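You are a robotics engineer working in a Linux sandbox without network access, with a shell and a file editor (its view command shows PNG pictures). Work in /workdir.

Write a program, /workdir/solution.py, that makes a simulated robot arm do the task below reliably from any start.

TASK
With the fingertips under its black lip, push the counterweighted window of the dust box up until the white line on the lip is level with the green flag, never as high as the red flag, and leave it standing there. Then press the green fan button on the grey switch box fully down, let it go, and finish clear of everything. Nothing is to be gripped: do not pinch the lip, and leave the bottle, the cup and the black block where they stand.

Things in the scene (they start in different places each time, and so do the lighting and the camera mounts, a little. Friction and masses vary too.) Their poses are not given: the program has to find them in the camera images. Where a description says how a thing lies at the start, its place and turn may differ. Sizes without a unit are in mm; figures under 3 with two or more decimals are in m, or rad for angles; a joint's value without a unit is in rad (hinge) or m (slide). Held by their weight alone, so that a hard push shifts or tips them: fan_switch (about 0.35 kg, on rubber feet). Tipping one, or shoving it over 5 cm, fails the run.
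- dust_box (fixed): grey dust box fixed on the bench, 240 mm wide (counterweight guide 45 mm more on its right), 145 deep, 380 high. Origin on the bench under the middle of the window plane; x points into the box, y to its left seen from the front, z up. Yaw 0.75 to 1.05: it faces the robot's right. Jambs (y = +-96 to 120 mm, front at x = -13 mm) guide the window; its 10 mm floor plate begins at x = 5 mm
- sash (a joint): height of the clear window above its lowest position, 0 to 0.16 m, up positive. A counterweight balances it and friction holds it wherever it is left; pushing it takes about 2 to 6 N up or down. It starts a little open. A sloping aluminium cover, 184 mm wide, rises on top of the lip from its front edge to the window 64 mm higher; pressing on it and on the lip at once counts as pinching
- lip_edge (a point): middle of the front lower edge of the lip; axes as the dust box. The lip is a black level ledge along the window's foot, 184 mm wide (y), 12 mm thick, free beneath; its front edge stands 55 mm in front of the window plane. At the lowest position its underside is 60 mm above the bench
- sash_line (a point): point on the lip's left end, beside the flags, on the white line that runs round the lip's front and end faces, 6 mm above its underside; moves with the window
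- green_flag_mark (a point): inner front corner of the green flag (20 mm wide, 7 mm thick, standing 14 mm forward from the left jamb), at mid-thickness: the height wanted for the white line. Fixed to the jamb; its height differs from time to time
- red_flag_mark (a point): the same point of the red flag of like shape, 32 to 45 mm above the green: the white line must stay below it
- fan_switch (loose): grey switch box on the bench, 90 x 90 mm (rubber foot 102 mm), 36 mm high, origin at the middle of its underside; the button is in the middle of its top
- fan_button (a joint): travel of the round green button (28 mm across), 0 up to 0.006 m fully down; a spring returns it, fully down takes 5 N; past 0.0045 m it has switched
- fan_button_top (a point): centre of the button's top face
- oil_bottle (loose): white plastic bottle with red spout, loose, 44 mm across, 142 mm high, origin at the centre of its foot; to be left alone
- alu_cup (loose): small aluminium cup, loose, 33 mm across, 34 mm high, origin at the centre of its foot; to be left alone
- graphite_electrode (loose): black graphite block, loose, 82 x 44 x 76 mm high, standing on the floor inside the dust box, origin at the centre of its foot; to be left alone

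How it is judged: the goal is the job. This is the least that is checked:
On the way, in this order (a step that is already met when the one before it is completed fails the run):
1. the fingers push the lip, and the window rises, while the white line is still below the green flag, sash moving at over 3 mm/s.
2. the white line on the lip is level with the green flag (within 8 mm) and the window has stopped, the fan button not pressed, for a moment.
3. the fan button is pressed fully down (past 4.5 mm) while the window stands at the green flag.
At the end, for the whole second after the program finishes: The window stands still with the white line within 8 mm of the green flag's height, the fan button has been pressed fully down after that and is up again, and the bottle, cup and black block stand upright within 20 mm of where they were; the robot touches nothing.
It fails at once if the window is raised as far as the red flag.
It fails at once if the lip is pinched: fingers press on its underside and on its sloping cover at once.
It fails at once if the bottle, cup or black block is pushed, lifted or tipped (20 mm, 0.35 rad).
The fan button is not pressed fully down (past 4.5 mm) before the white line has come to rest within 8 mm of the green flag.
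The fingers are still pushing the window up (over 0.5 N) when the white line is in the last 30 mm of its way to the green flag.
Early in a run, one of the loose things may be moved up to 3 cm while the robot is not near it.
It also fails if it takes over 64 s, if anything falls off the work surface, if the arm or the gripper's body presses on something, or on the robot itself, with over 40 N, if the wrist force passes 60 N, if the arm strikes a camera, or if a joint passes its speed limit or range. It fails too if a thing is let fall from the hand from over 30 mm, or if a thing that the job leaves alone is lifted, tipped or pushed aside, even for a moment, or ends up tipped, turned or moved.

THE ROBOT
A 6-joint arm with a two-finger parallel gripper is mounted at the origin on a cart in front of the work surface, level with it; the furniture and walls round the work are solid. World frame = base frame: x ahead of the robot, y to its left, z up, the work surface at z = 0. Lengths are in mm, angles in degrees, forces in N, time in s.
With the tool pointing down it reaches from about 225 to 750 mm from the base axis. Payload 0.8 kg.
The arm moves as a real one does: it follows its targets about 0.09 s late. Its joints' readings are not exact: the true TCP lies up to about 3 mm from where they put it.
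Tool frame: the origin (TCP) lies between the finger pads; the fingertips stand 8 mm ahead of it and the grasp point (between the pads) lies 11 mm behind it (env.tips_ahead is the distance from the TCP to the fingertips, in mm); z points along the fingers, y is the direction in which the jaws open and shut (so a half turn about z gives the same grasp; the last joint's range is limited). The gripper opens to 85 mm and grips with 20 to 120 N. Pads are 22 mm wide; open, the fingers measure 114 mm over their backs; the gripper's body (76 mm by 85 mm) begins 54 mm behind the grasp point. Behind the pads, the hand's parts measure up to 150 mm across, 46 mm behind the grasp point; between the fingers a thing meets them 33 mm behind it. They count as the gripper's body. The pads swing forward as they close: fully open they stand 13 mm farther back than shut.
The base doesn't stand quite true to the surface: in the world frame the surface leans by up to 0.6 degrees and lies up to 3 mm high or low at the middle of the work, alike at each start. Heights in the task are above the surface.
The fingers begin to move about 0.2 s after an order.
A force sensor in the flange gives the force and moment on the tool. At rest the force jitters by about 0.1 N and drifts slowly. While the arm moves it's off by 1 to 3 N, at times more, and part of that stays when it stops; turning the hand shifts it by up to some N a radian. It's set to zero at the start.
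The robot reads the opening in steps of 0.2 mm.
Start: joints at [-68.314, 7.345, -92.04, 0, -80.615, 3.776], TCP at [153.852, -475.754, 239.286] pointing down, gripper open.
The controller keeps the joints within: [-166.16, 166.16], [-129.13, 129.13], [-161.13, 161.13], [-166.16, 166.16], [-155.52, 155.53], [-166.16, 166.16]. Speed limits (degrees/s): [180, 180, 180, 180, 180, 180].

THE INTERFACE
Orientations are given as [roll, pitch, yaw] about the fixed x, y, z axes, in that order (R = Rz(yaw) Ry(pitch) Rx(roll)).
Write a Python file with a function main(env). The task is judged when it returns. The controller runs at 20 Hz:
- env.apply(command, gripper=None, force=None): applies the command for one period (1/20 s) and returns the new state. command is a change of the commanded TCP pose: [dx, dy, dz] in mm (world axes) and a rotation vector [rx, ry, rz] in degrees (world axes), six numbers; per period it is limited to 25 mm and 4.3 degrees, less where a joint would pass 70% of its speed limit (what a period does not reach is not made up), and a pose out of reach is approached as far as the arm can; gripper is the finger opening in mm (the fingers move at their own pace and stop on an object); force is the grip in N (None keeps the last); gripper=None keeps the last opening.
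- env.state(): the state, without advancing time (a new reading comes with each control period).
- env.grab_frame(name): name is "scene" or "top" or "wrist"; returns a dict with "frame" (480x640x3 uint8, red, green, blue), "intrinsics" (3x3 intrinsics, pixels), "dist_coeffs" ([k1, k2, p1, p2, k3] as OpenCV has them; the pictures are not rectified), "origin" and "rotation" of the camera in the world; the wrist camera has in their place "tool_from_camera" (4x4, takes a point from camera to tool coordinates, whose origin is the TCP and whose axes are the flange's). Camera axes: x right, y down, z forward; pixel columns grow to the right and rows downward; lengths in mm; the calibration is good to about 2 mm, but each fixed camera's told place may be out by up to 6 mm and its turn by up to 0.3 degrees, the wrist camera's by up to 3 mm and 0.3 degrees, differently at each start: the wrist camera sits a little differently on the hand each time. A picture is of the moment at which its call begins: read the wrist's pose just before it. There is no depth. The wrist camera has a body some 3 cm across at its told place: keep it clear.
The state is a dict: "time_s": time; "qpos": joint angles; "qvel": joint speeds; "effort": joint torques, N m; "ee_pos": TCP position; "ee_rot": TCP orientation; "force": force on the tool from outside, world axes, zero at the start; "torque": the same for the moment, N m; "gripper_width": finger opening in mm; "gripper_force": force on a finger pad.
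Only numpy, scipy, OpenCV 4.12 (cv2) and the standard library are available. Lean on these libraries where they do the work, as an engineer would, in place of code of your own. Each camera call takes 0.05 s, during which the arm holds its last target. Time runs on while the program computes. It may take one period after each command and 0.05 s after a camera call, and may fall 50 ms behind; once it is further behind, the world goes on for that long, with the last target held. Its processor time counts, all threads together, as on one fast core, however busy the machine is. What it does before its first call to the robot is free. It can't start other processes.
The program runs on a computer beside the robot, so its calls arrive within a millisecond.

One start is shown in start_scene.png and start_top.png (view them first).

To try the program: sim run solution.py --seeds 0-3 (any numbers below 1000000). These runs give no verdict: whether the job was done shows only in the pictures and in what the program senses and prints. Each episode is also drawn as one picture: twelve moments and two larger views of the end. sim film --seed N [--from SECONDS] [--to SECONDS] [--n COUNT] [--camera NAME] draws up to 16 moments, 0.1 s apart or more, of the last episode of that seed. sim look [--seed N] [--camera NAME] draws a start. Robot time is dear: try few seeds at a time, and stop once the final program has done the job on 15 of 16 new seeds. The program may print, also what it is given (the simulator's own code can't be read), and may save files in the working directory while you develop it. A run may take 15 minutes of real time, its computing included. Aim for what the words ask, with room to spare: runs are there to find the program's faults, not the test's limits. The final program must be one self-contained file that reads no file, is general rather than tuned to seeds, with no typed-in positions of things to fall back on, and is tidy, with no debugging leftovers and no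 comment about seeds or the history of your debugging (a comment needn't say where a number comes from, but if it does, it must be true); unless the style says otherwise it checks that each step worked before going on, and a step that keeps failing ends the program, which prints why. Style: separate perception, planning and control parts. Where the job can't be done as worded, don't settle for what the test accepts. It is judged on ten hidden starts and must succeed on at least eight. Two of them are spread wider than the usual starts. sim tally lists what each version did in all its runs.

View /workdir/start_scene.png

View /workdir/start_top.png

```bash
cd /workdir; ls -la; sim --help; sim tally; nproc; python3 -V
```

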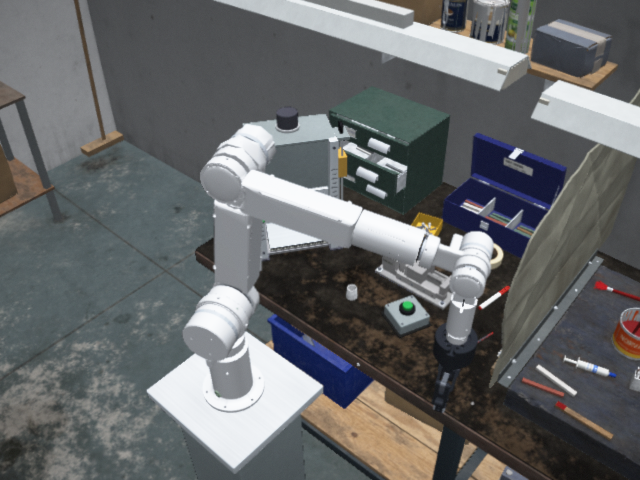

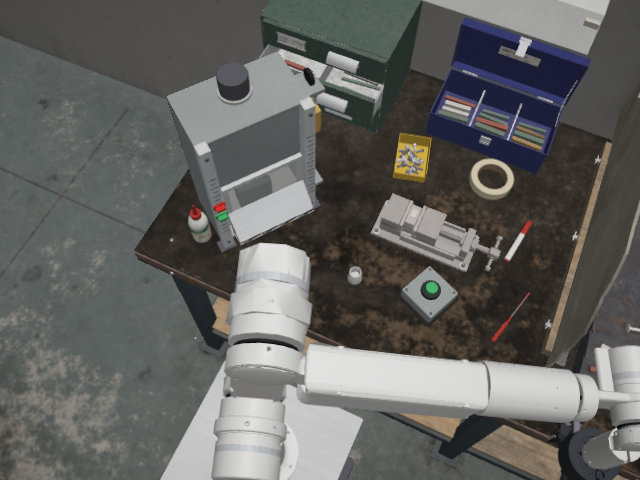

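```text
total 856
drwxr-xr-x  3 agent agent   4096 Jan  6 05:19 .
drwxr-xr-x 23 root  root    4096 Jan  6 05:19 ..
drwxr-xr-x  2 agent agent   4096 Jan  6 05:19 pics
-rw-r--r--  1 agent agent 458328 Jan  1  1970 start_scene.png
-rw-r--r--  1 agent agent 402970 Jan  1  1970 start_top.png
usage: sim [-h] {run,look,film,tally} ...

positional arguments:
  {run,look,film,tally}

options:
  -h, --help            show this help message and exit
no runs yet
4
Python 3.13.15
```

```bash
cd /workdir; sim run --help; sim look --help; sim film --help; for s in 1 2 3 4 5 6; do sim look --seed $s --camera top; done; sim look --seed 1 --camera wrist; ls pics
```

```text
usage: sim run [-h] [--seeds SEEDS] [--film] program

positional arguments:
  program

options:
  -h, --help     show this help message and exit
  --seeds SEEDS
  --film
usage: sim look [-h] [--seed SEED] [--camera CAMERA]

options:
  -h, --help       show this help message and exit
  --seed SEED
  --camera CAMERA
usage: sim film [-h] [--seed SEED] [--from START] [--to STOP] [--n N]
                [--camera CAMERA]

options:
  -h, --help       show this help message and exit
  --seed SEED
  --from START
  --to STOP
  --n N
  --camera CAMERA
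picture: /workdir/pics/look_1.png
picture: /workdir/pics/look_2.png
picture: /workdir/pics/look_3.png
picture: /workdir/pics/look_4.png
picture: /workdir/pics/look_5.png
picture: /workdir/pics/look_6.png
picture: /workdir/pics/look_7.png
look_1.png
look_2.png
look_3.png
look_4.png
look_5.png
look_6.png
look_7.png
```

```bash
cd /workdir; python3 -c "
import cv2,numpy as np
ims=[cv2.imread(f'pics/look_{i}.png') for i in range(1,8)]
print([i.shape for i in ims])
cv2.imwrite('m.png',np.vstack([np.hstack(ims[0:3]),np.hstack(ims[3:6])]))"
```

View /workdir/m.png

View /workdir/pics/look_7.png

```text
[(480, 640, 3), (480, 640, 3), (480, 640, 3), (480, 640, 3), (480, 640, 3), (480, 640, 3), (480, 640, 3)]
```

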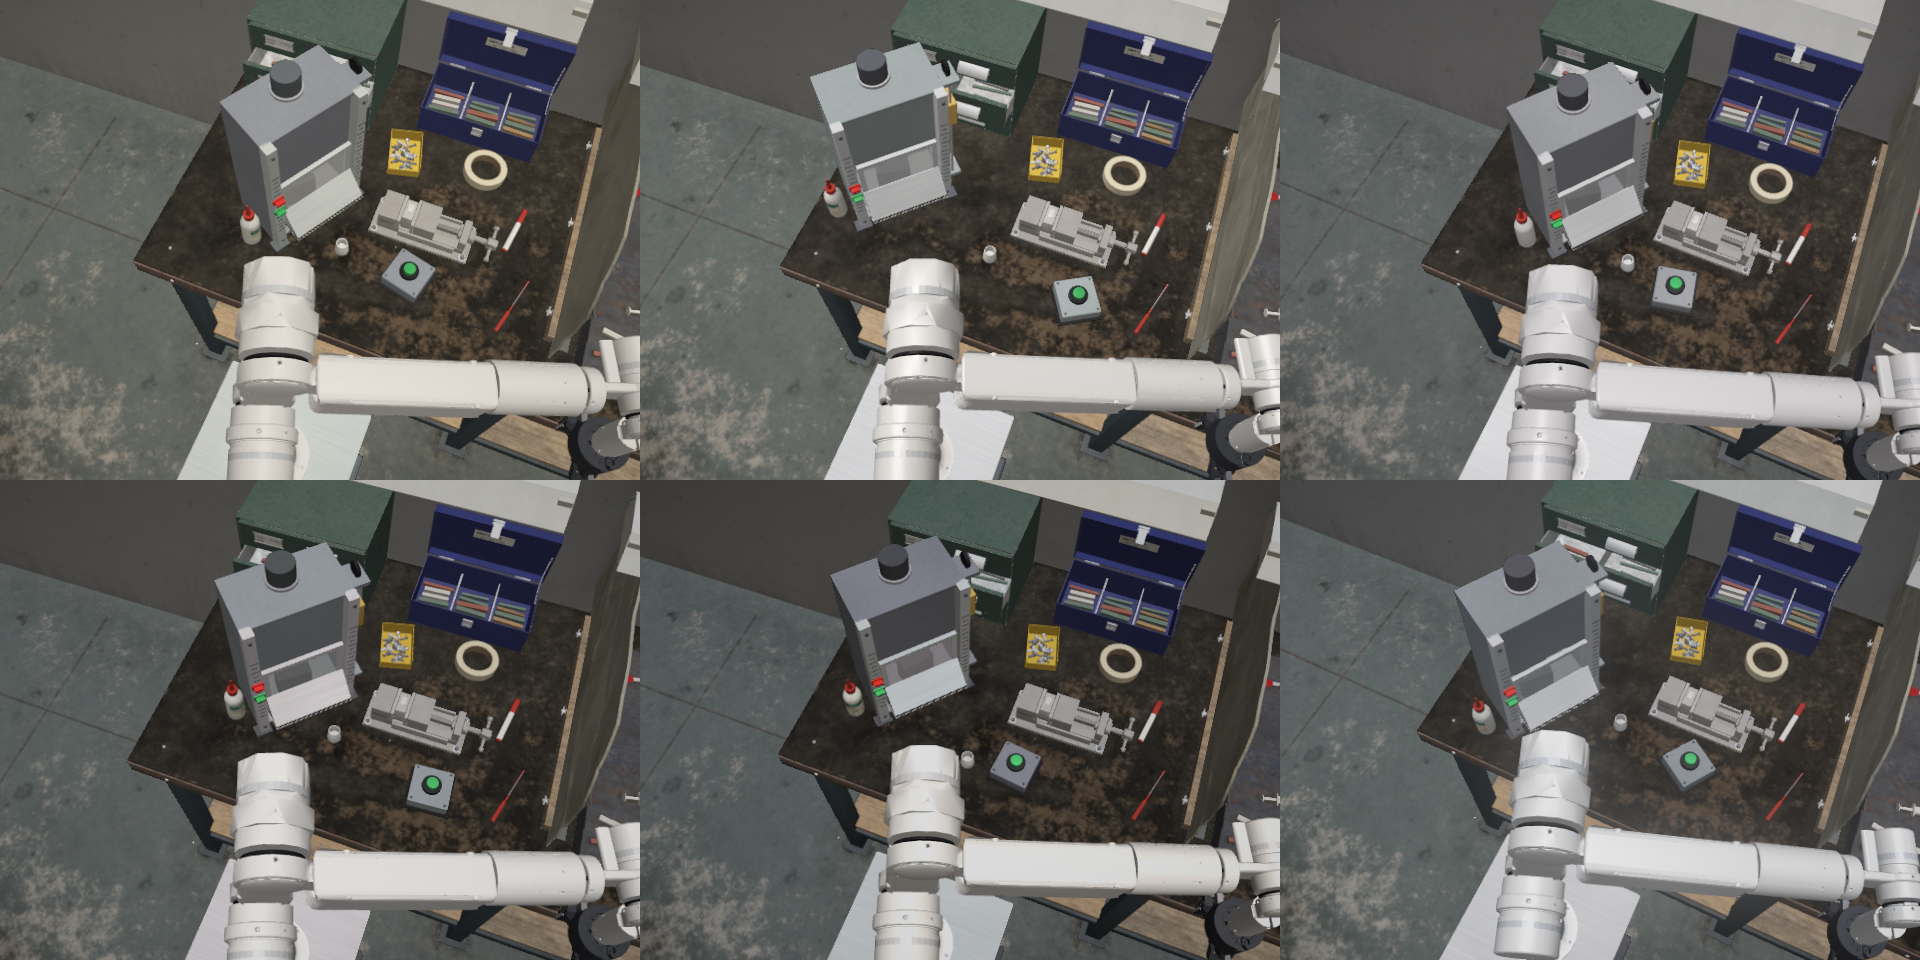

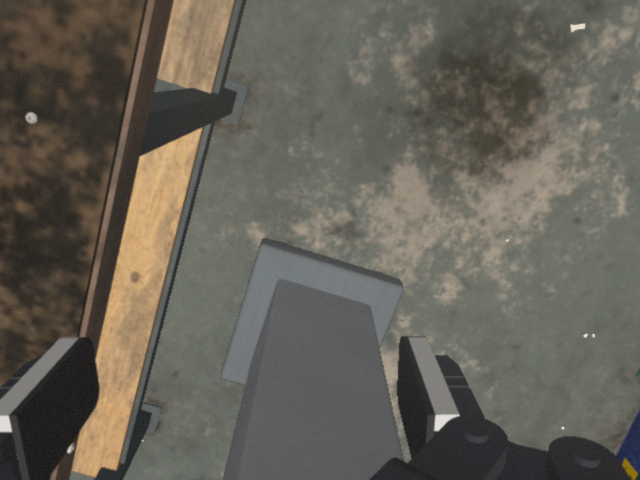

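```bash
cd /workdir; mkdir -p d; cat > p0.py <<'E'
import numpy as np, pickle, time
def main(env):
    np.set_printoptions(precision=3,suppress=True)
    s=env.state(); print(s, env.tips_ahead, [a for a in dir(env) if not a.startswith('_')])
    out={}
    for n in ('scene','top','wrist'):
        f=env.grab_frame(n); out[n]=f
        print(n,{k:v for k,v in f.items() if k!='frame'})
    pickle.dump(out,open(f'/workdir/d/p0_{time.time():.0f}.pkl','wb'))
E
sim run p0.py --seeds 0-1; ls d pics
```

```text
seed 0: ran (1.45 s)
  peaks (forces smoothed over 0.04 s; joint_speed as a share of its limit): {'wrist_N': 0.02, 'joint_speed': 0.0}
  printed:
    {'time_s': 0.0, 'qpos': array([-68.314,   7.347, -92.041,   0.008, -80.615,   3.776]), 'qvel': array([ 0.031, -0.042, -0.053, -0.028, -0.098, -0.001]), 'effort': array([  0.138, -17.761,  13.886,  -0.512,  -0.013,   0.005]), 'ee_pos': array([ 153.881, -475.734,  239.255]), 'ee_rot': array([-179.993,    0.003,  -72.08 ]), 'force': array([0., 0., 0.]), 'torque': array([-0.   , -0.001,  0.001]), 'gripper_force': 0.0, 'gripper_width': 85.358} 8.0 ['Unreachable', 'apply', 'grab_frame', 'state', 'tips_ahead']
    scene {'intrinsics': array([[624.256,   0.   , 326.64 ],
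           [  0.   , 624.256, 236.197],
           [  0.   ,   0.   ,   1.   ]]), 'dist_coeffs': array([-0.135,  0.   ,  0.   ,  0.   ,  0.   ]), 'origin': array([-518.417, -796.673, 1252.371]), 'rotation': array([-130.815,    1.592,  -48.904])}
    top {'intrinsics': array([[615.678,   0.   , 315.81 ],
           [  0.   , 615.678, 235.82 ],
           [  0.   ,   0.   ,   1.   ]]), 'dist_coeffs': array([-0.051,  0.   ,  0.   ,  0.   ,  0.   ]), 'origin': array([-112.676, -137.159, 1305.859]), 'rotation': array([-152.004,   -0.19 ,  -67.182])}
    wrist {'intrinsics': array([[517.496,   0.   , 316.288],
           [  0.   , 517.496, 237.659],
           [  0.   ,   0.   ,   1.   ]]), 'dist_coeffs': array([0.001, 0.   , 0.   , 0.   , 0.   ]), 'tool_from_camera': array([[  -0.001,   -0.953,   -0.302,   77.389],
           [   1.   ,   -0.001,    0.001,   17.862],
           [  -0.001,   -0.302,    0.953, -134.366],
           [   0.   ,    0.   ,    0.   ,    1.   ]])}
seed 1: ran (1.45 s)
  peaks (forces smoothed over 0.04 s; joint_speed as a share of its limit): {'wrist_N': 0.02, 'joint_speed': 0.0}
  printed:
    {'time_s': 0.0, 'qpos': array([-68.314,   7.347, -92.041,   0.008, -80.615,   3.776]), 'qvel': array([-0.02 , -0.006, -0.042, -0.001,  0.043,  0.063]), 'effort': array([  0.141, -17.777,  13.892,  -0.51 ,   0.   ,   0.011]), 'ee_pos': array([ 153.881, -475.733,  239.253]), 'ee_rot': array([-179.993,    0.004,  -72.08 ]), 'force': array([0., 0., 0.]), 'torque': array([0.01 , 0.007, 0.004]), 'gripper_force': 0.0, 'gripper_width': 85.358} 8.0 ['Unreachable', 'apply', 'grab_frame', 'state', 'tips_ahead']
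    scene {'intrinsics': array([[624.256,   0.   , 326.64 ],
           [  0.   , 624.256, 236.197],
           [  0.   ,   0.   ,   1.   ]]), 'dist_coeffs': array([-0.135,  0.   ,  0.   ,  0.   ,  0.   ]), 'origin': array([-502.228, -778.278, 1254.853]), 'rotation': array([-130.454,    0.293,  -48.12 ])}
    top {'intrinsics': array([[615.678,   0.   , 315.81 ],
           [  0.   , 615.678, 235.82 ],
           [  0.   ,   0.   ,   1.   ]]), 'dist_coeffs': array([-0.051,  0.   ,  0.   ,  0.   ,  0.   ]), 'origin': array([-112.932, -147.867, 1301.419]), 'rotation': array([-153.314,    0.663,  -68.118])}
    wrist {'intrinsics': array([[517.496,   0.   , 316.288],
           [  0.   , 517.496, 237.659],
           [  0.   ,   0.   ,   1.   ]]), 'dist_coeffs': array([0.001, 0.   , 0.   , 0.   , 0.   ]), 'tool_from_camera': array([[  -0.001,   -0.953,   -0.302,   77.389],
           [   1.   ,   -0.001,    0.001,   17.861],
           [  -0.001,   -0.302,    0.953, -134.366],
           [   0.   ,    0.   ,    0.   ,    1.   ]])}
2 run
d:
p0_1799212808.pkl
p0_1799212810.pkl

pics:
look_1.png
look_2.png
look_3.png
look_4.png
look_5.png
look_6.png
look_7.png
```

```bash
cd /workdir; cat > lib.py <<'E'
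import numpy as np, cv2, pickle, glob
from scipy.spatial.transform import Rotation as Rot
np.set_printoptions(precision=2,suppress=True,linewidth=160)
def R(e): return Rot.from_euler('xyz',e,degrees=True).as_matrix()
def ray(f,uv):
    n=cv2.undistortPoints(np.array(uv,float).reshape(1,1,2),f['intrinsics'],f['dist_coeffs']).ravel()
    return R(f['rotation'])@np.r_[n,1]
def atz(f,uv,z):
    d=ray(f,uv);o=f['origin'];return o+d*(z-o[2])/d[2]
E
python3 -c "
from lib import *
fs=sorted(glob.glob('d/p0*'));d=pickle.load(open(fs[0],'rb'));f=d['top']
for n,uv,z in [('btn',(430,289),50),('cup',(355,277),10),('ljamb',(227,247),0),('ljtop',(203,149),380),('rjtop',(308,104),380),('vise',(372,232),0),('vise2',(465,270),0),('visetop',(385,215),70),('bottle',(202,236),0),('edge',(136,254),0),('edge',(545,410),0),('screen',(548,355),0),('screen',(605,140),0)]: print(n,atz(f,uv,z))
im=f['frame'][40:300,140:400,::-1];cv2.imwrite('m.png',cv2.resize(im,None,fx=4,fy=4,interpolation=cv2.INTER_CUBIC))
"
```

View /workdir/m.png

```text
btn [ 436.46 -179.89   50.  ]
cup [419.49 -13.84  10.  ]
ljamb [384.52 293.2    0.  ]
ljtop [401.26 290.53 380.  ]
rjtop [565.24 151.83 380.  ]
vise [546.89 -10.26   0.  ]
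vise2 [ 532.96 -242.34    0.  ]
visetop [563.23 -30.65  70.  ]
bottle [388.78 361.21  -0.  ]
edge [288.91 485.21   0.  ]
edge [ 287.03 -485.63    0.  ]
screen [ 405.2  -465.31    0.  ]
screen [1020.53 -482.3     0.  ]
```

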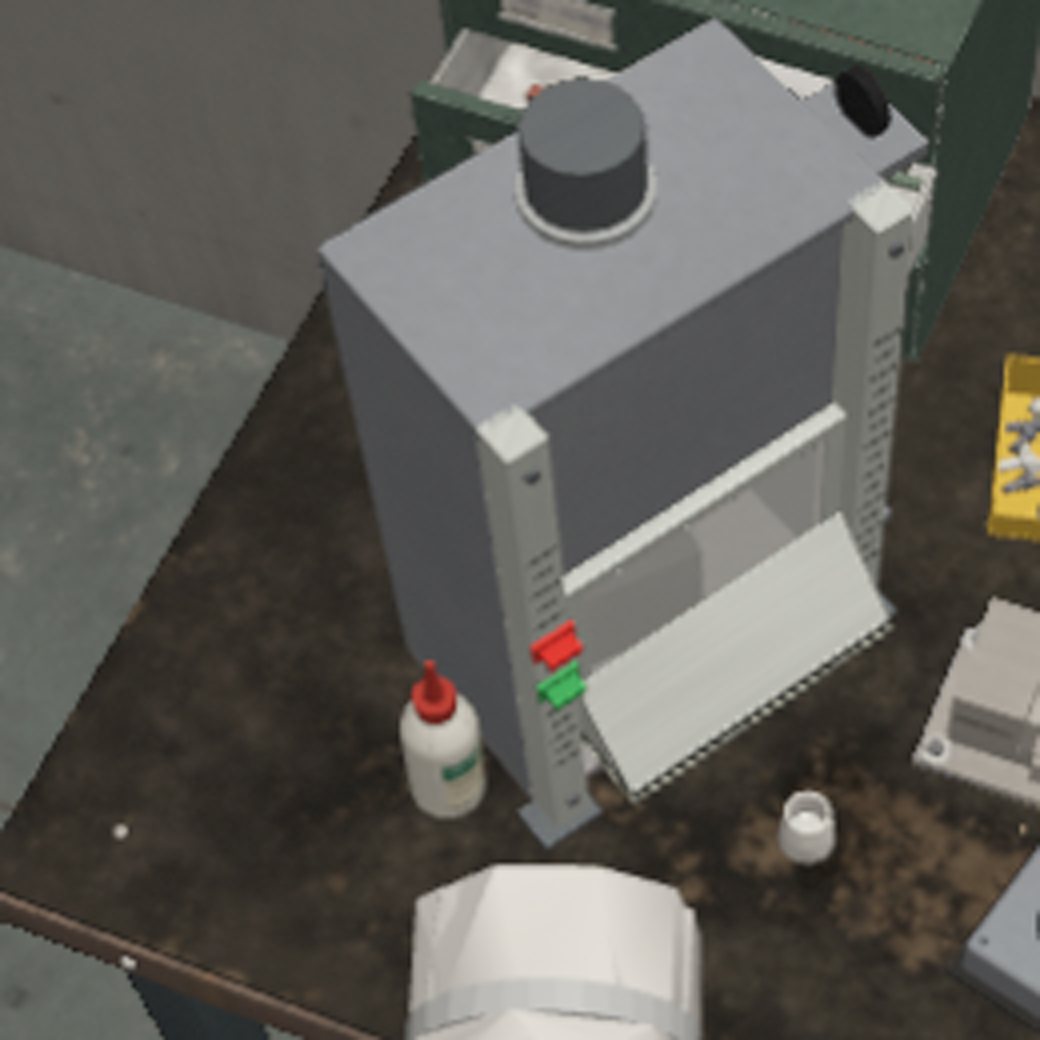

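```bash
cd /workdir; cat > p1.py <<'E'
import numpy as np, pickle, time, cv2
from scipy.spatial.transform import Rotation as Rot
LOG=[];FR=[]
def R(e): return Rot.from_euler('xyz',e,degrees=True)
def tool(az,tilt):
    a,t=np.radians([az,tilt]); z=np.array([np.cos(a)*np.cos(t),np.sin(a)*np.cos(t),-np.sin(t)]); y=np.array([np.sin(a),-np.cos(a),0]); return Rot.from_matrix(np.c_[np.cross(y,z),y,z])
def move(env,p,r,g=None):
    s=env.state(); dp=np.array(p)-s['ee_pos']; dr=(r*R(s['ee_rot']).inv()).as_rotvec(degrees=True)
    n=int(max(np.linalg.norm(dp)/8,np.linalg.norm(dr)/1.5,6)); u=np.linspace(0,1,n+1); u=(1-np.cos(np.pi*u))/2
    for k in np.diff(u): LOG.append(env.apply(np.r_[dp*k,dr*k],gripper=g))
    for k in range(8): LOG.append(env.apply(np.zeros(6)))
    s=env.state(); print(s['time_s'],s['ee_pos']-p,s['qpos'],s['force'])
def snap(env,names=('wrist',)):
    for n in names:
        s=env.state(); f=env.grab_frame(n); f['state']=s; f['name']=n; FR.append(f)
def main(env):
    np.set_printoptions(precision=2,suppress=True)
    snap(env,('top','scene'))
    move(env,[380,-150,240],tool(-10,90),0); snap(env,('wrist','top','scene'))
    move(env,[380,40,240],tool(45,55)); snap(env)
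    move(env,[380,110,200],tool(50,30)); snap(env,('wrist','top','scene'))
    move(env,[380,110,130],tool(50,25)); snap(env,('wrist','top','scene'))
    move(env,[340,130,130],tool(50,25)); snap(env)
    pickle.dump((LOG,FR),open(f'/workdir/d/p1_{time.time():.0f}.pkl','wb'))
E
sim run p1.py --seeds 0; ls d pics
```

```text
seed 0: ran (10.0 s)
  peaks (forces smoothed over 0.04 s; joint_speed as a share of its limit): {'wrist_N': 1.75, 'joint_speed': 0.5}
  printed:
    2.95 [-0.11 -0.04  0.02] [ -16.94   -7.14 -106.45   -0.    -80.68   -6.92] [-6.4  -2.42 -0.26]
    5.6 [0.05 0.04 0.17] [ -11.43  -29.7  -127.16   31.79  -65.09  -65.62] [-6.73 -7.83 -3.38]
    6.85 [-0.23  0.21 -0.46] [ -20.11  -27.96 -141.79   67.39  -61.9  -102.68] [-4.95 -6.15 -4.5 ]
    7.8 [ 0.62 -0.62  0.88] [ -25.43  -11.18 -145.2    80.69  -62.71 -128.63] [-4.41 -5.27 -5.06]
    8.65 [-0.6   0.65 -0.95] [ -24.71  -21.7  -152.53   79.3   -62.91 -124.59] [-4.51 -6.02 -4.95]
seed 0 drawn, picture: /workdir/pics/film_3_0.png
1 run
d:
p0_1799212808.pkl
p0_1799212810.pkl
p1_1799212889.pkl

pics:
film_3_0.png
look_1.png
look_2.png
look_3.png
look_4.png
look_5.png
look_6.png
look_7.png
```

```bash
cd /workdir; python3 -c "
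from lib import *
L,F=pickle.load(open(sorted(glob.glob('d/p1*'))[0],'rb'))
ims=[f['frame'][:,:,::-1] for f in F[2:]]
while len(ims)%3: ims.append(ims[0]*0)
cv2.imwrite('m.png',np.vstack([np.hstack(ims[i:i+3]) for i in range(0,len(ims),3)]))
"
```

View /workdir/m.png

View /workdir/pics/film_3_0.png

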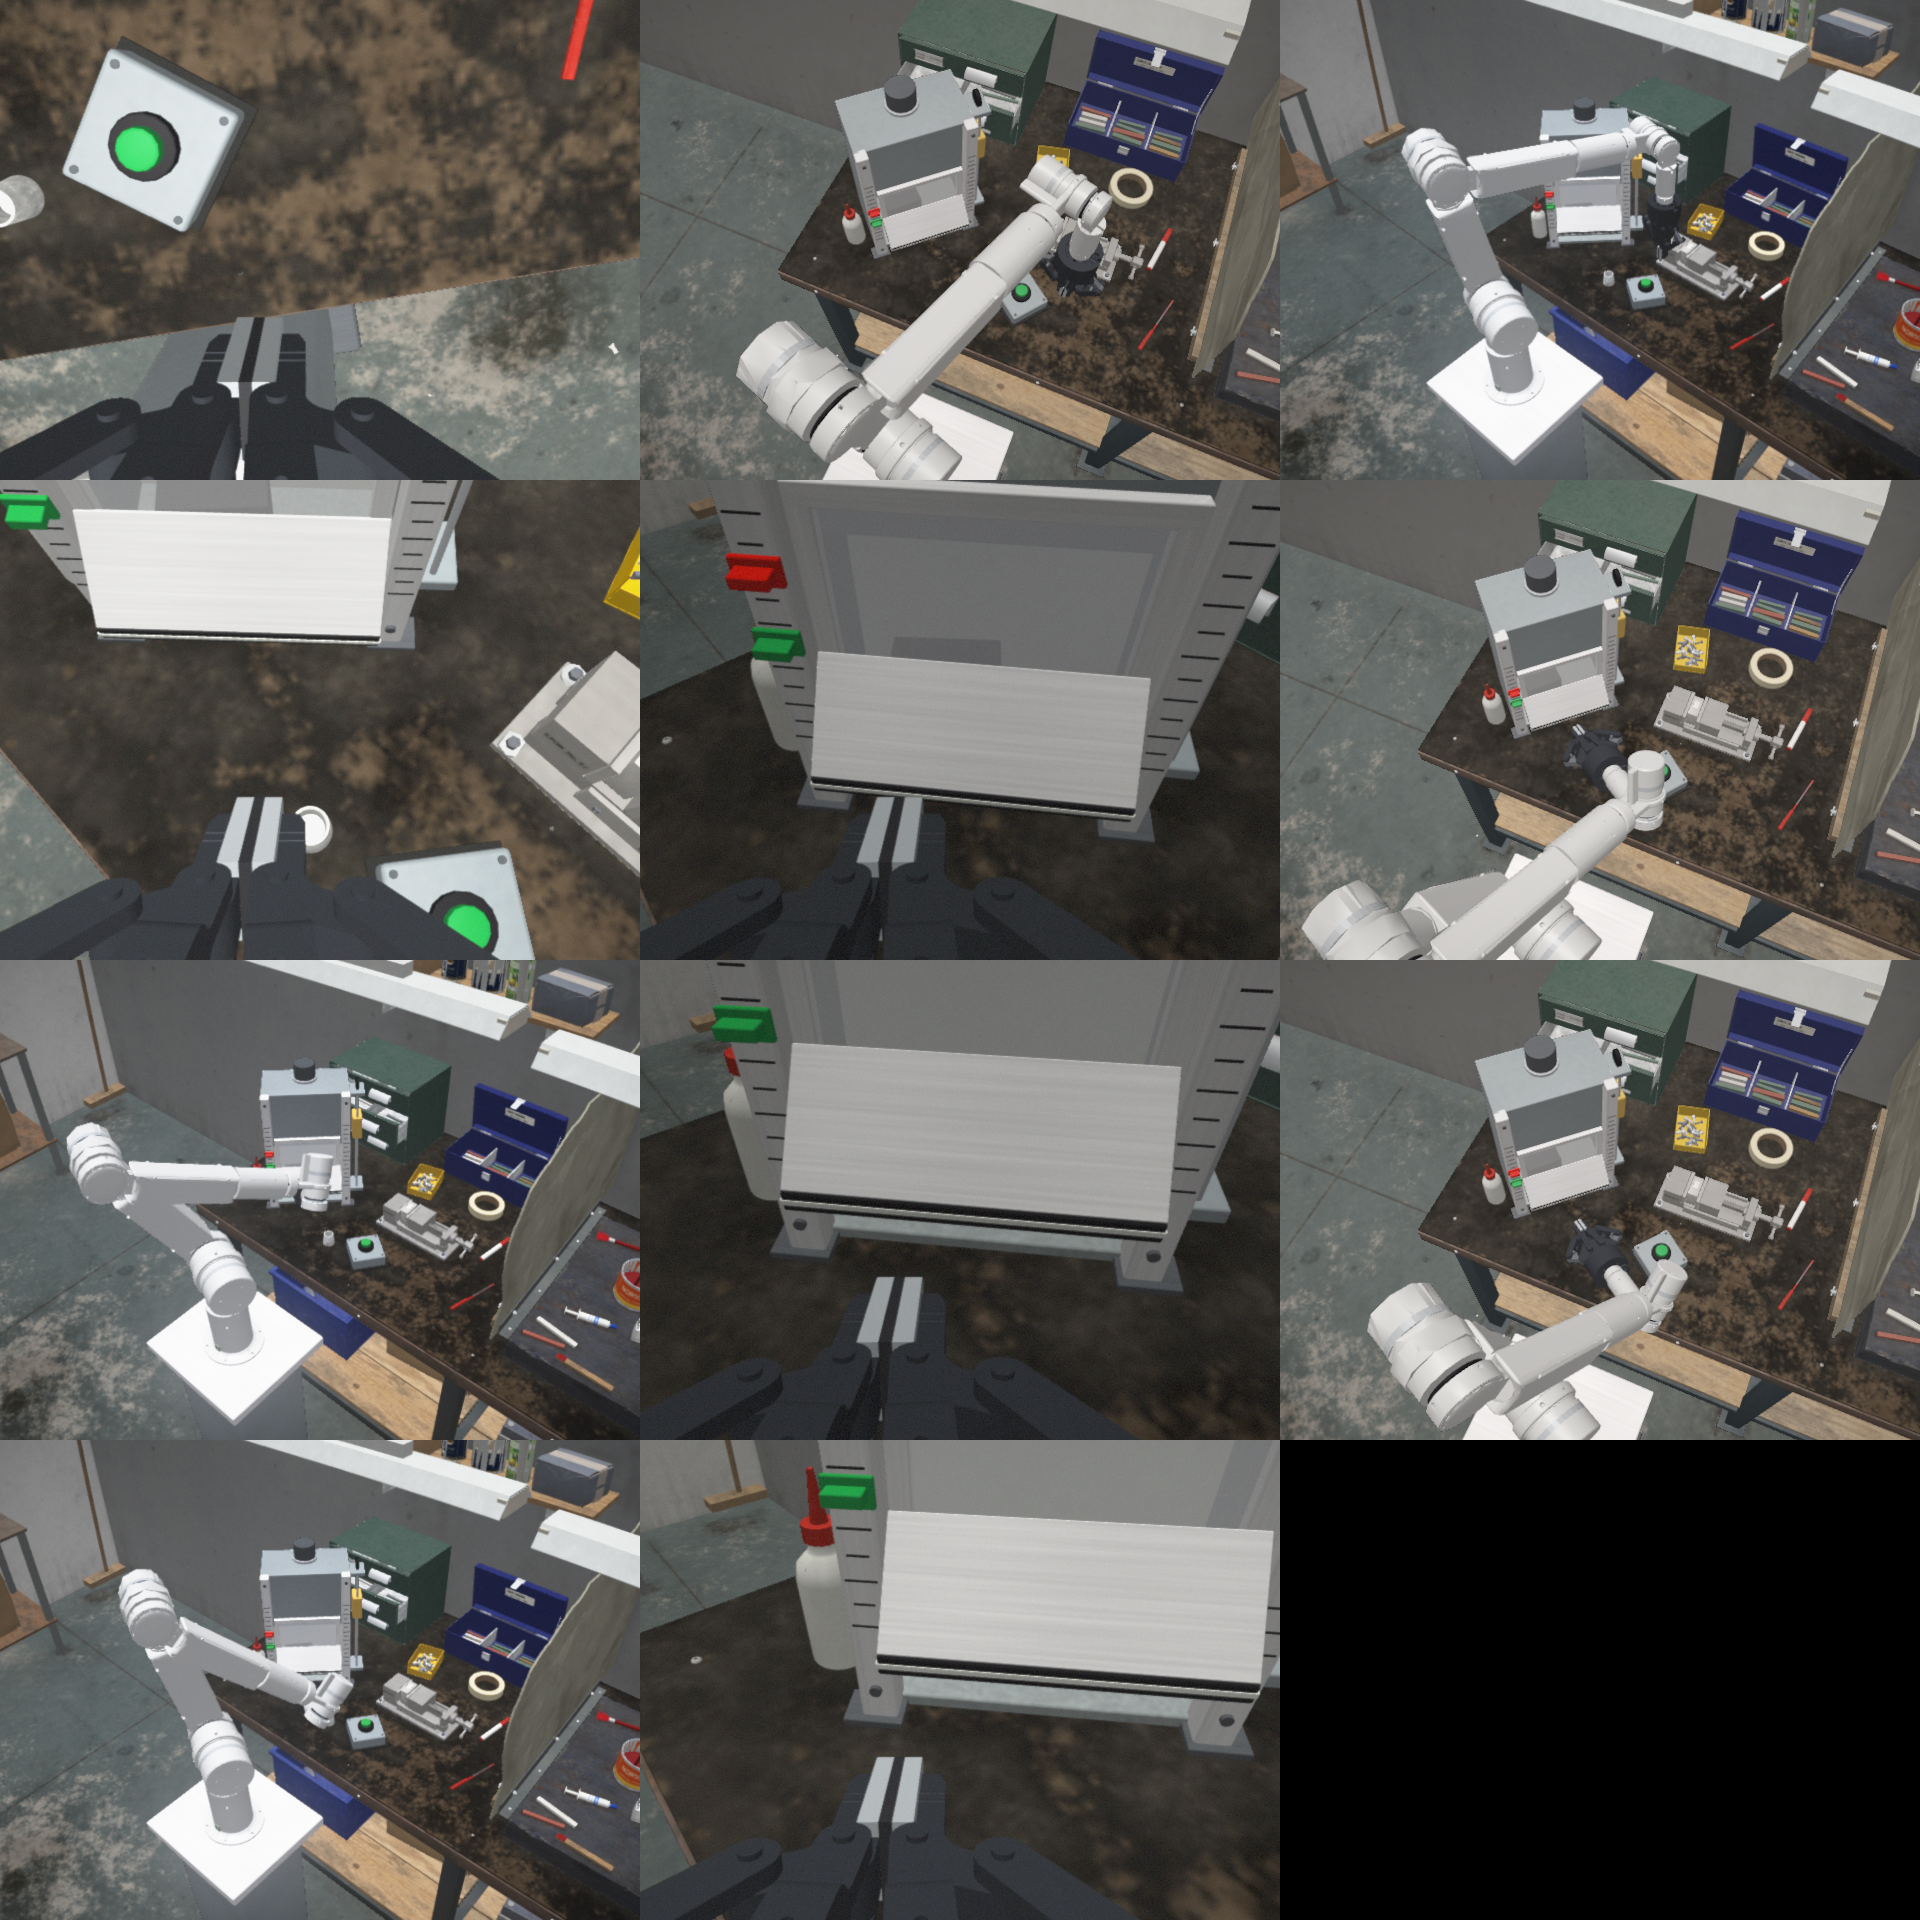

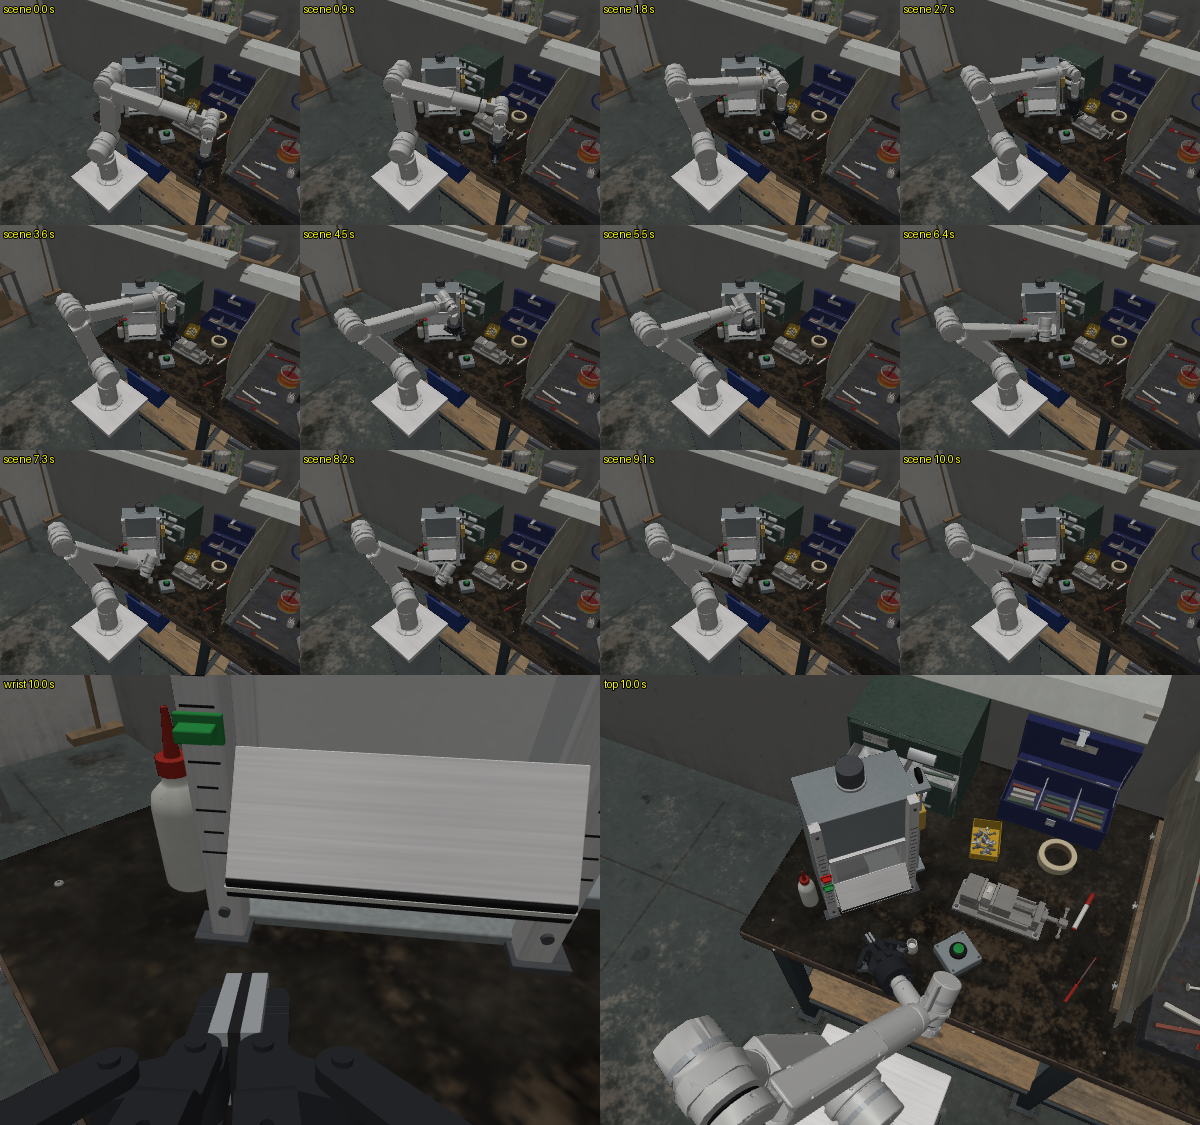

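```bash
cd /workdir; cat > kin.py <<'E'
from lib import *
from scipy.optimize import least_squares
L,F=pickle.load(open(sorted(glob.glob('d/p1*'))[0],'rb'))
Q=np.radians([s['qpos'] for s in L]);P=np.array([s['ee_pos'] for s in L]);RR=Rot.from_euler('xyz',[s['ee_rot'] for s in L],degrees=True)
import itertools
def chain(q,sg):
    rs=[];r=Rot.identity(len(q))
    for i,a in enumerate('zyyzyz'):
        r=r*Rot.from_euler(a,sg[i]*q[:,i]); rs.append(r)
    return rs
for sg in itertools.product([1,-1],repeat=6):
    rs=chain(Q,sg); e=(rs[-1].inv()*RR); m=e.mean(); err=np.degrees((m.inv()*e).magnitude()).max()
    if err<3:
        print(sg,err,m.as_matrix())
        A=np.concatenate([np.tile(np.eye(3)[:,2:],(len(Q),1,1)),rs[0].as_matrix()[:,:,:2],rs[1].as_matrix()[:,:,[0,2]],rs[2].as_matrix()[:,:,[0,2]],rs[3].as_matrix()[:,:,:2],rs[4].as_matrix()[:,:,[0,2]]],2).reshape(len(Q)*3,-1)
        x=np.linalg.lstsq(A,P.ravel(),rcond=None)[0];print(x,abs(A@x-P.ravel()).max())
E
python3 kin.py; python3 -c "
from lib import *
L,F=pickle.load(open(sorted(glob.glob('d/p1*'))[0],'rb'))
z=lambda i,x,y:cv2.resize(F[i]['frame'][y:y+100,x:x+130,::-1],None,fx=6,fy=6,interpolation=cv2.INTER_CUBIC)
cv2.imwrite('m.png',np.vstack([np.hstack([z(6,60,90),z(6,130,260)]),np.hstack([z(9,50,20),z(9,110,190)]),np.hstack([z(9,450,220),z(9,190,300)])]))
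for s in L[::6]:print(s['time_s'],s['force'],s['gripper_width'])
"
```

View /workdir/m.png

```text
(1, 1, -1, 1, -1, 1) 6.091729924187103e-14 [[-1. -0.  0.]
 [ 0. -1. -0.]
 [ 0.  0.  1.]]
[247.17   0.    10.86  -0.   364.58   0.   458.46  -0.   -43.7    0.   294.71] 1.1368683772161603e-12
0.15 [-0.    0.13 -0.11] 85.358
0.45 [-0.37 -0.39  0.35] 66.248
0.75 [-2.27 -0.75  0.63] 20.202
1.05 [-2.4  -0.15  0.03] 0.0
1.35 [-3.86  0.16 -1.28] 0.0
1.65 [-4.3   0.05  0.59] 0.0
1.95 [-4.44 -1.23 -0.48] 0.0
2.25 [-6.08 -1.85  0.35] 0.0
2.55 [-6.33 -2.32 -0.25] 0.0
2.85 [-6.55 -2.57 -0.21] 0.0
3.3 [-6.3  -2.85 -0.26] 0.0
3.6 [-7.13 -3.06 -1.12] 0.0
3.9 [-6.81 -4.37 -1.58] 0.0
4.2 [-6.74 -5.47 -0.74] 0.0
4.5 [-7.05 -6.   -2.56] 0.0
4.8 [-7.1  -6.95 -3.32] 0.0
5.1 [-7.12 -7.21 -3.67] 0.0
5.4 [-6.68 -7.27 -3.43] 0.0
5.75 [-6.29 -7.87 -2.8 ] 0.0
6.05 [-6.07 -7.25 -3.2 ] 0.0
6.35 [-5.58 -6.43 -4.2 ] 0.0
6.65 [-5.2  -6.28 -4.77] 0.0
7.1 [-5.16 -5.69 -2.99] 0.0
7.4 [-5.08 -5.54 -5.43] 0.0
7.7 [-4.72 -5.52 -4.87] 0.0
8.15 [-4.55 -6.7  -4.92] 0.0
8.45 [-4.79 -5.63 -4.52] 0.0
```

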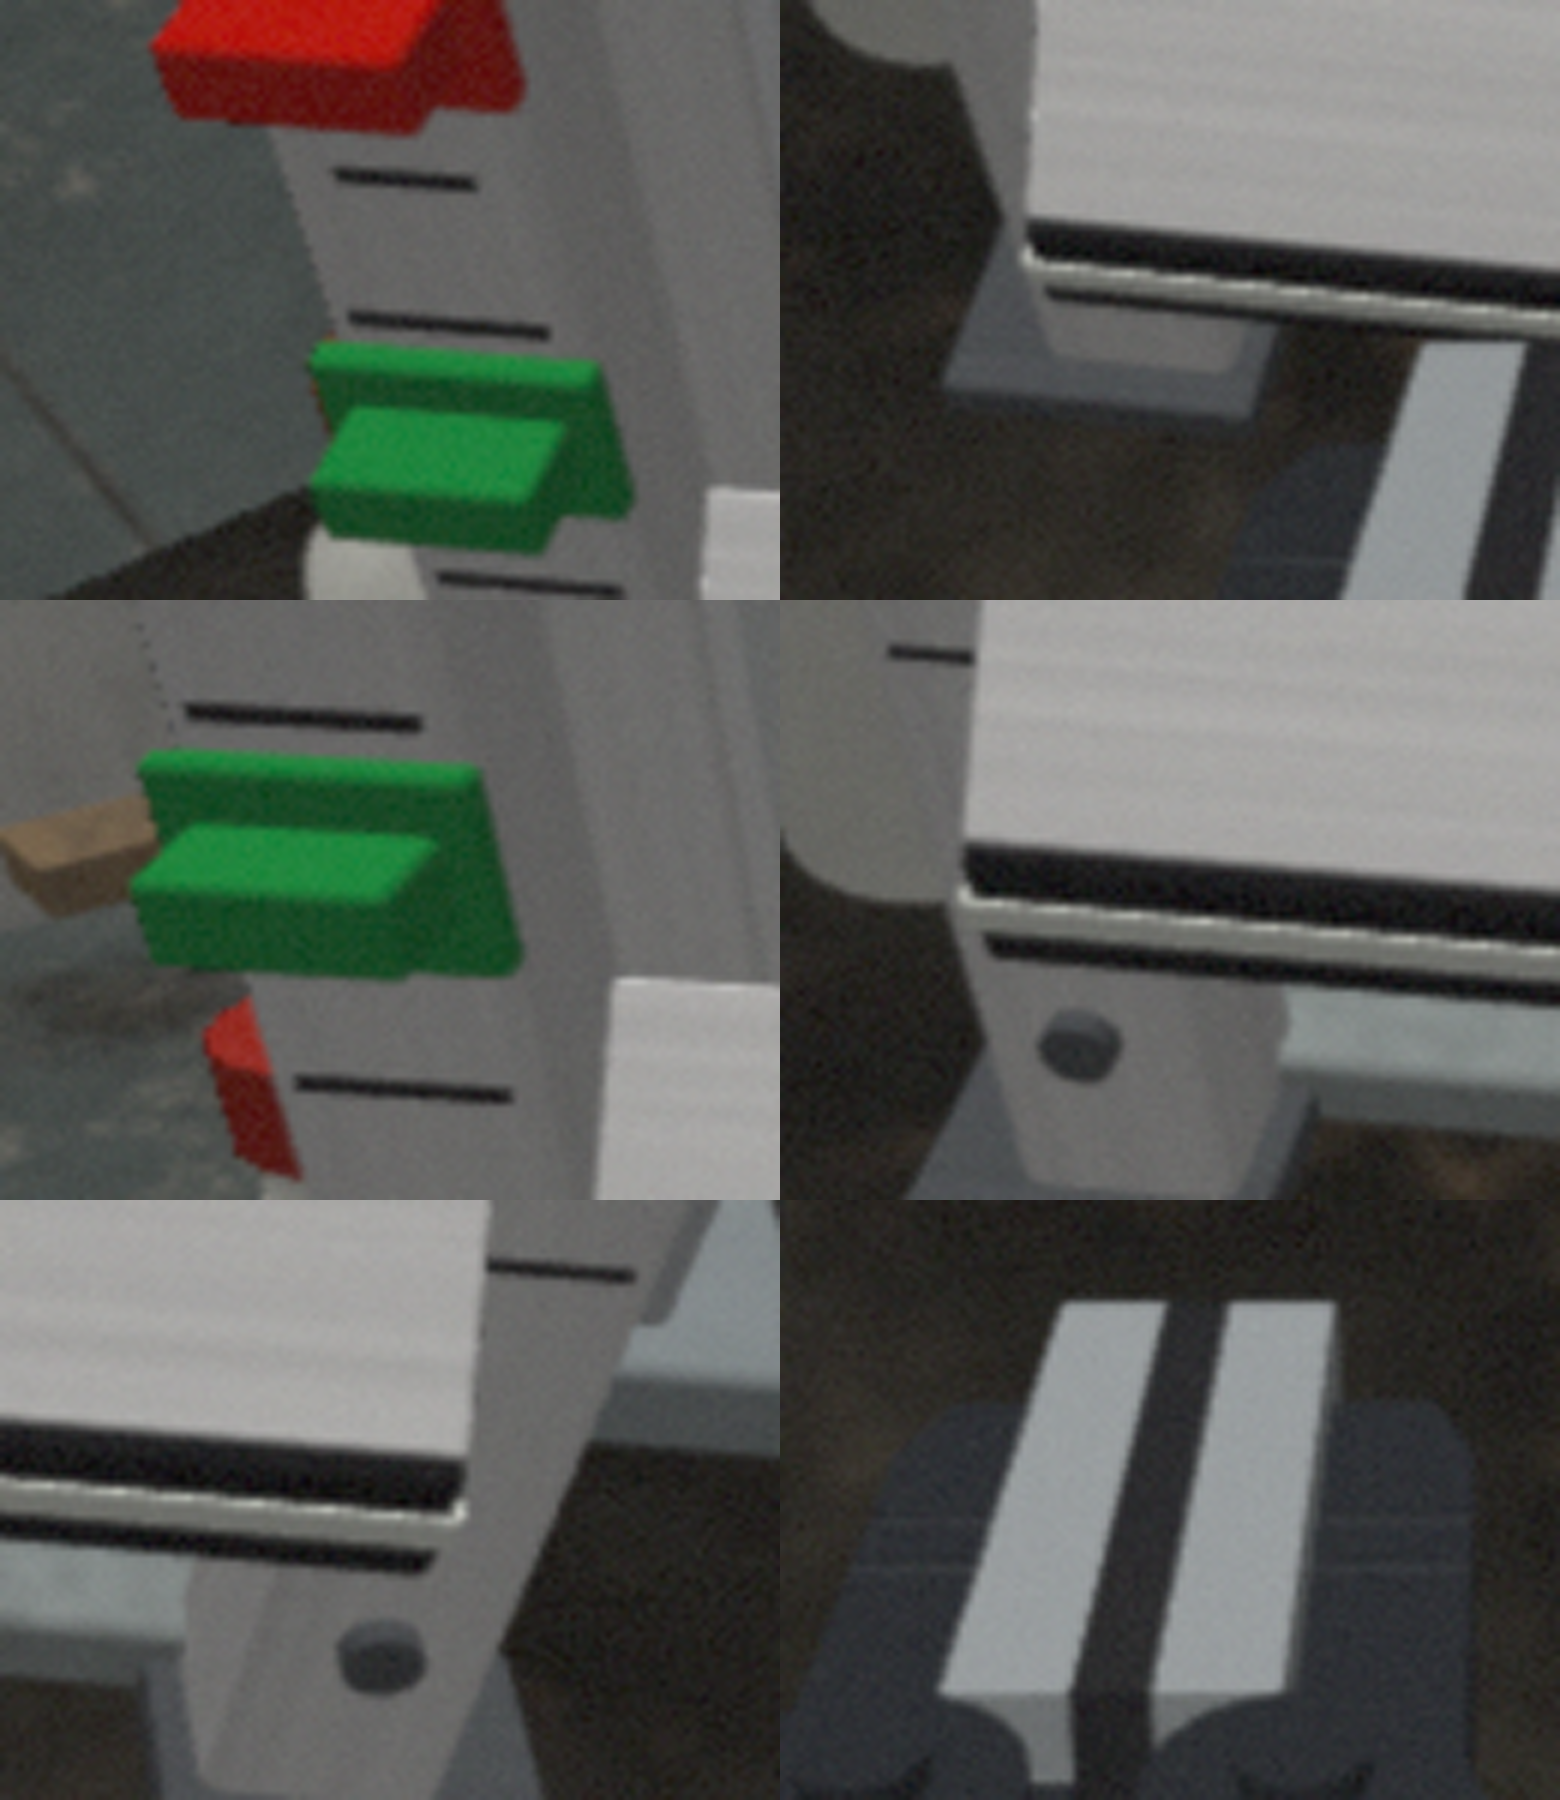

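```bash
cd /workdir; cat > p0.py <<'E'
import pickle, time
def main(env):
    out={n:env.grab_frame(n) for n in ('scene','top')}
    pickle.dump(out,open(f'/workdir/d/s_{out["top"]["origin"][2]:.4f}.pkl','wb')); print(out['top']['origin'][2])
E
sim run p0.py --seeds 10-25 | grep -v -e peaks -e printed | paste - -
python3 -c "
from lib import *
fs=sorted(glob.glob('d/s_*'))
ims=[pickle.load(open(f,'rb'))['top']['frame'][30:350,120:520,::-1] for f in fs]
cv2.imwrite('m.png',np.vstack([np.hstack(ims[i:i+4]) for i in range(0,16,4)]))"
```

View /workdir/m.png

```text
seed 10: ran (1.4 s)	    1331.8814881377932
seed 11: ran (1.4 s)	    1299.5229375081071
seed 12: ran (1.4 s)	    1330.342111287209
seed 13: ran (1.4 s)	    1307.8966144935434
seed 14: ran (1.4 s)	    1299.593516016711
seed 15: ran (1.4 s)	    1298.8021506053685
seed 16: ran (1.4 s)	    1330.7404008596845
seed 17: ran (1.4 s)	    1296.915803758145
seed 18: ran (1.4 s)	    1324.4951783670224
seed 19: ran (1.4 s)	    1327.6773971212938
seed 20: ran (1.4 s)	    1325.432520893018
seed 21: ran (1.4 s)	    1334.8830929669723
seed 22: ran (1.4 s)	    1334.855785280287
seed 23: ran (1.4 s)	    1328.8752642886782
seed 24: ran (1.4 s)	    1307.0167727403891
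seed 25: ran (1.4 s)	    1320.662074934822
16 run
```

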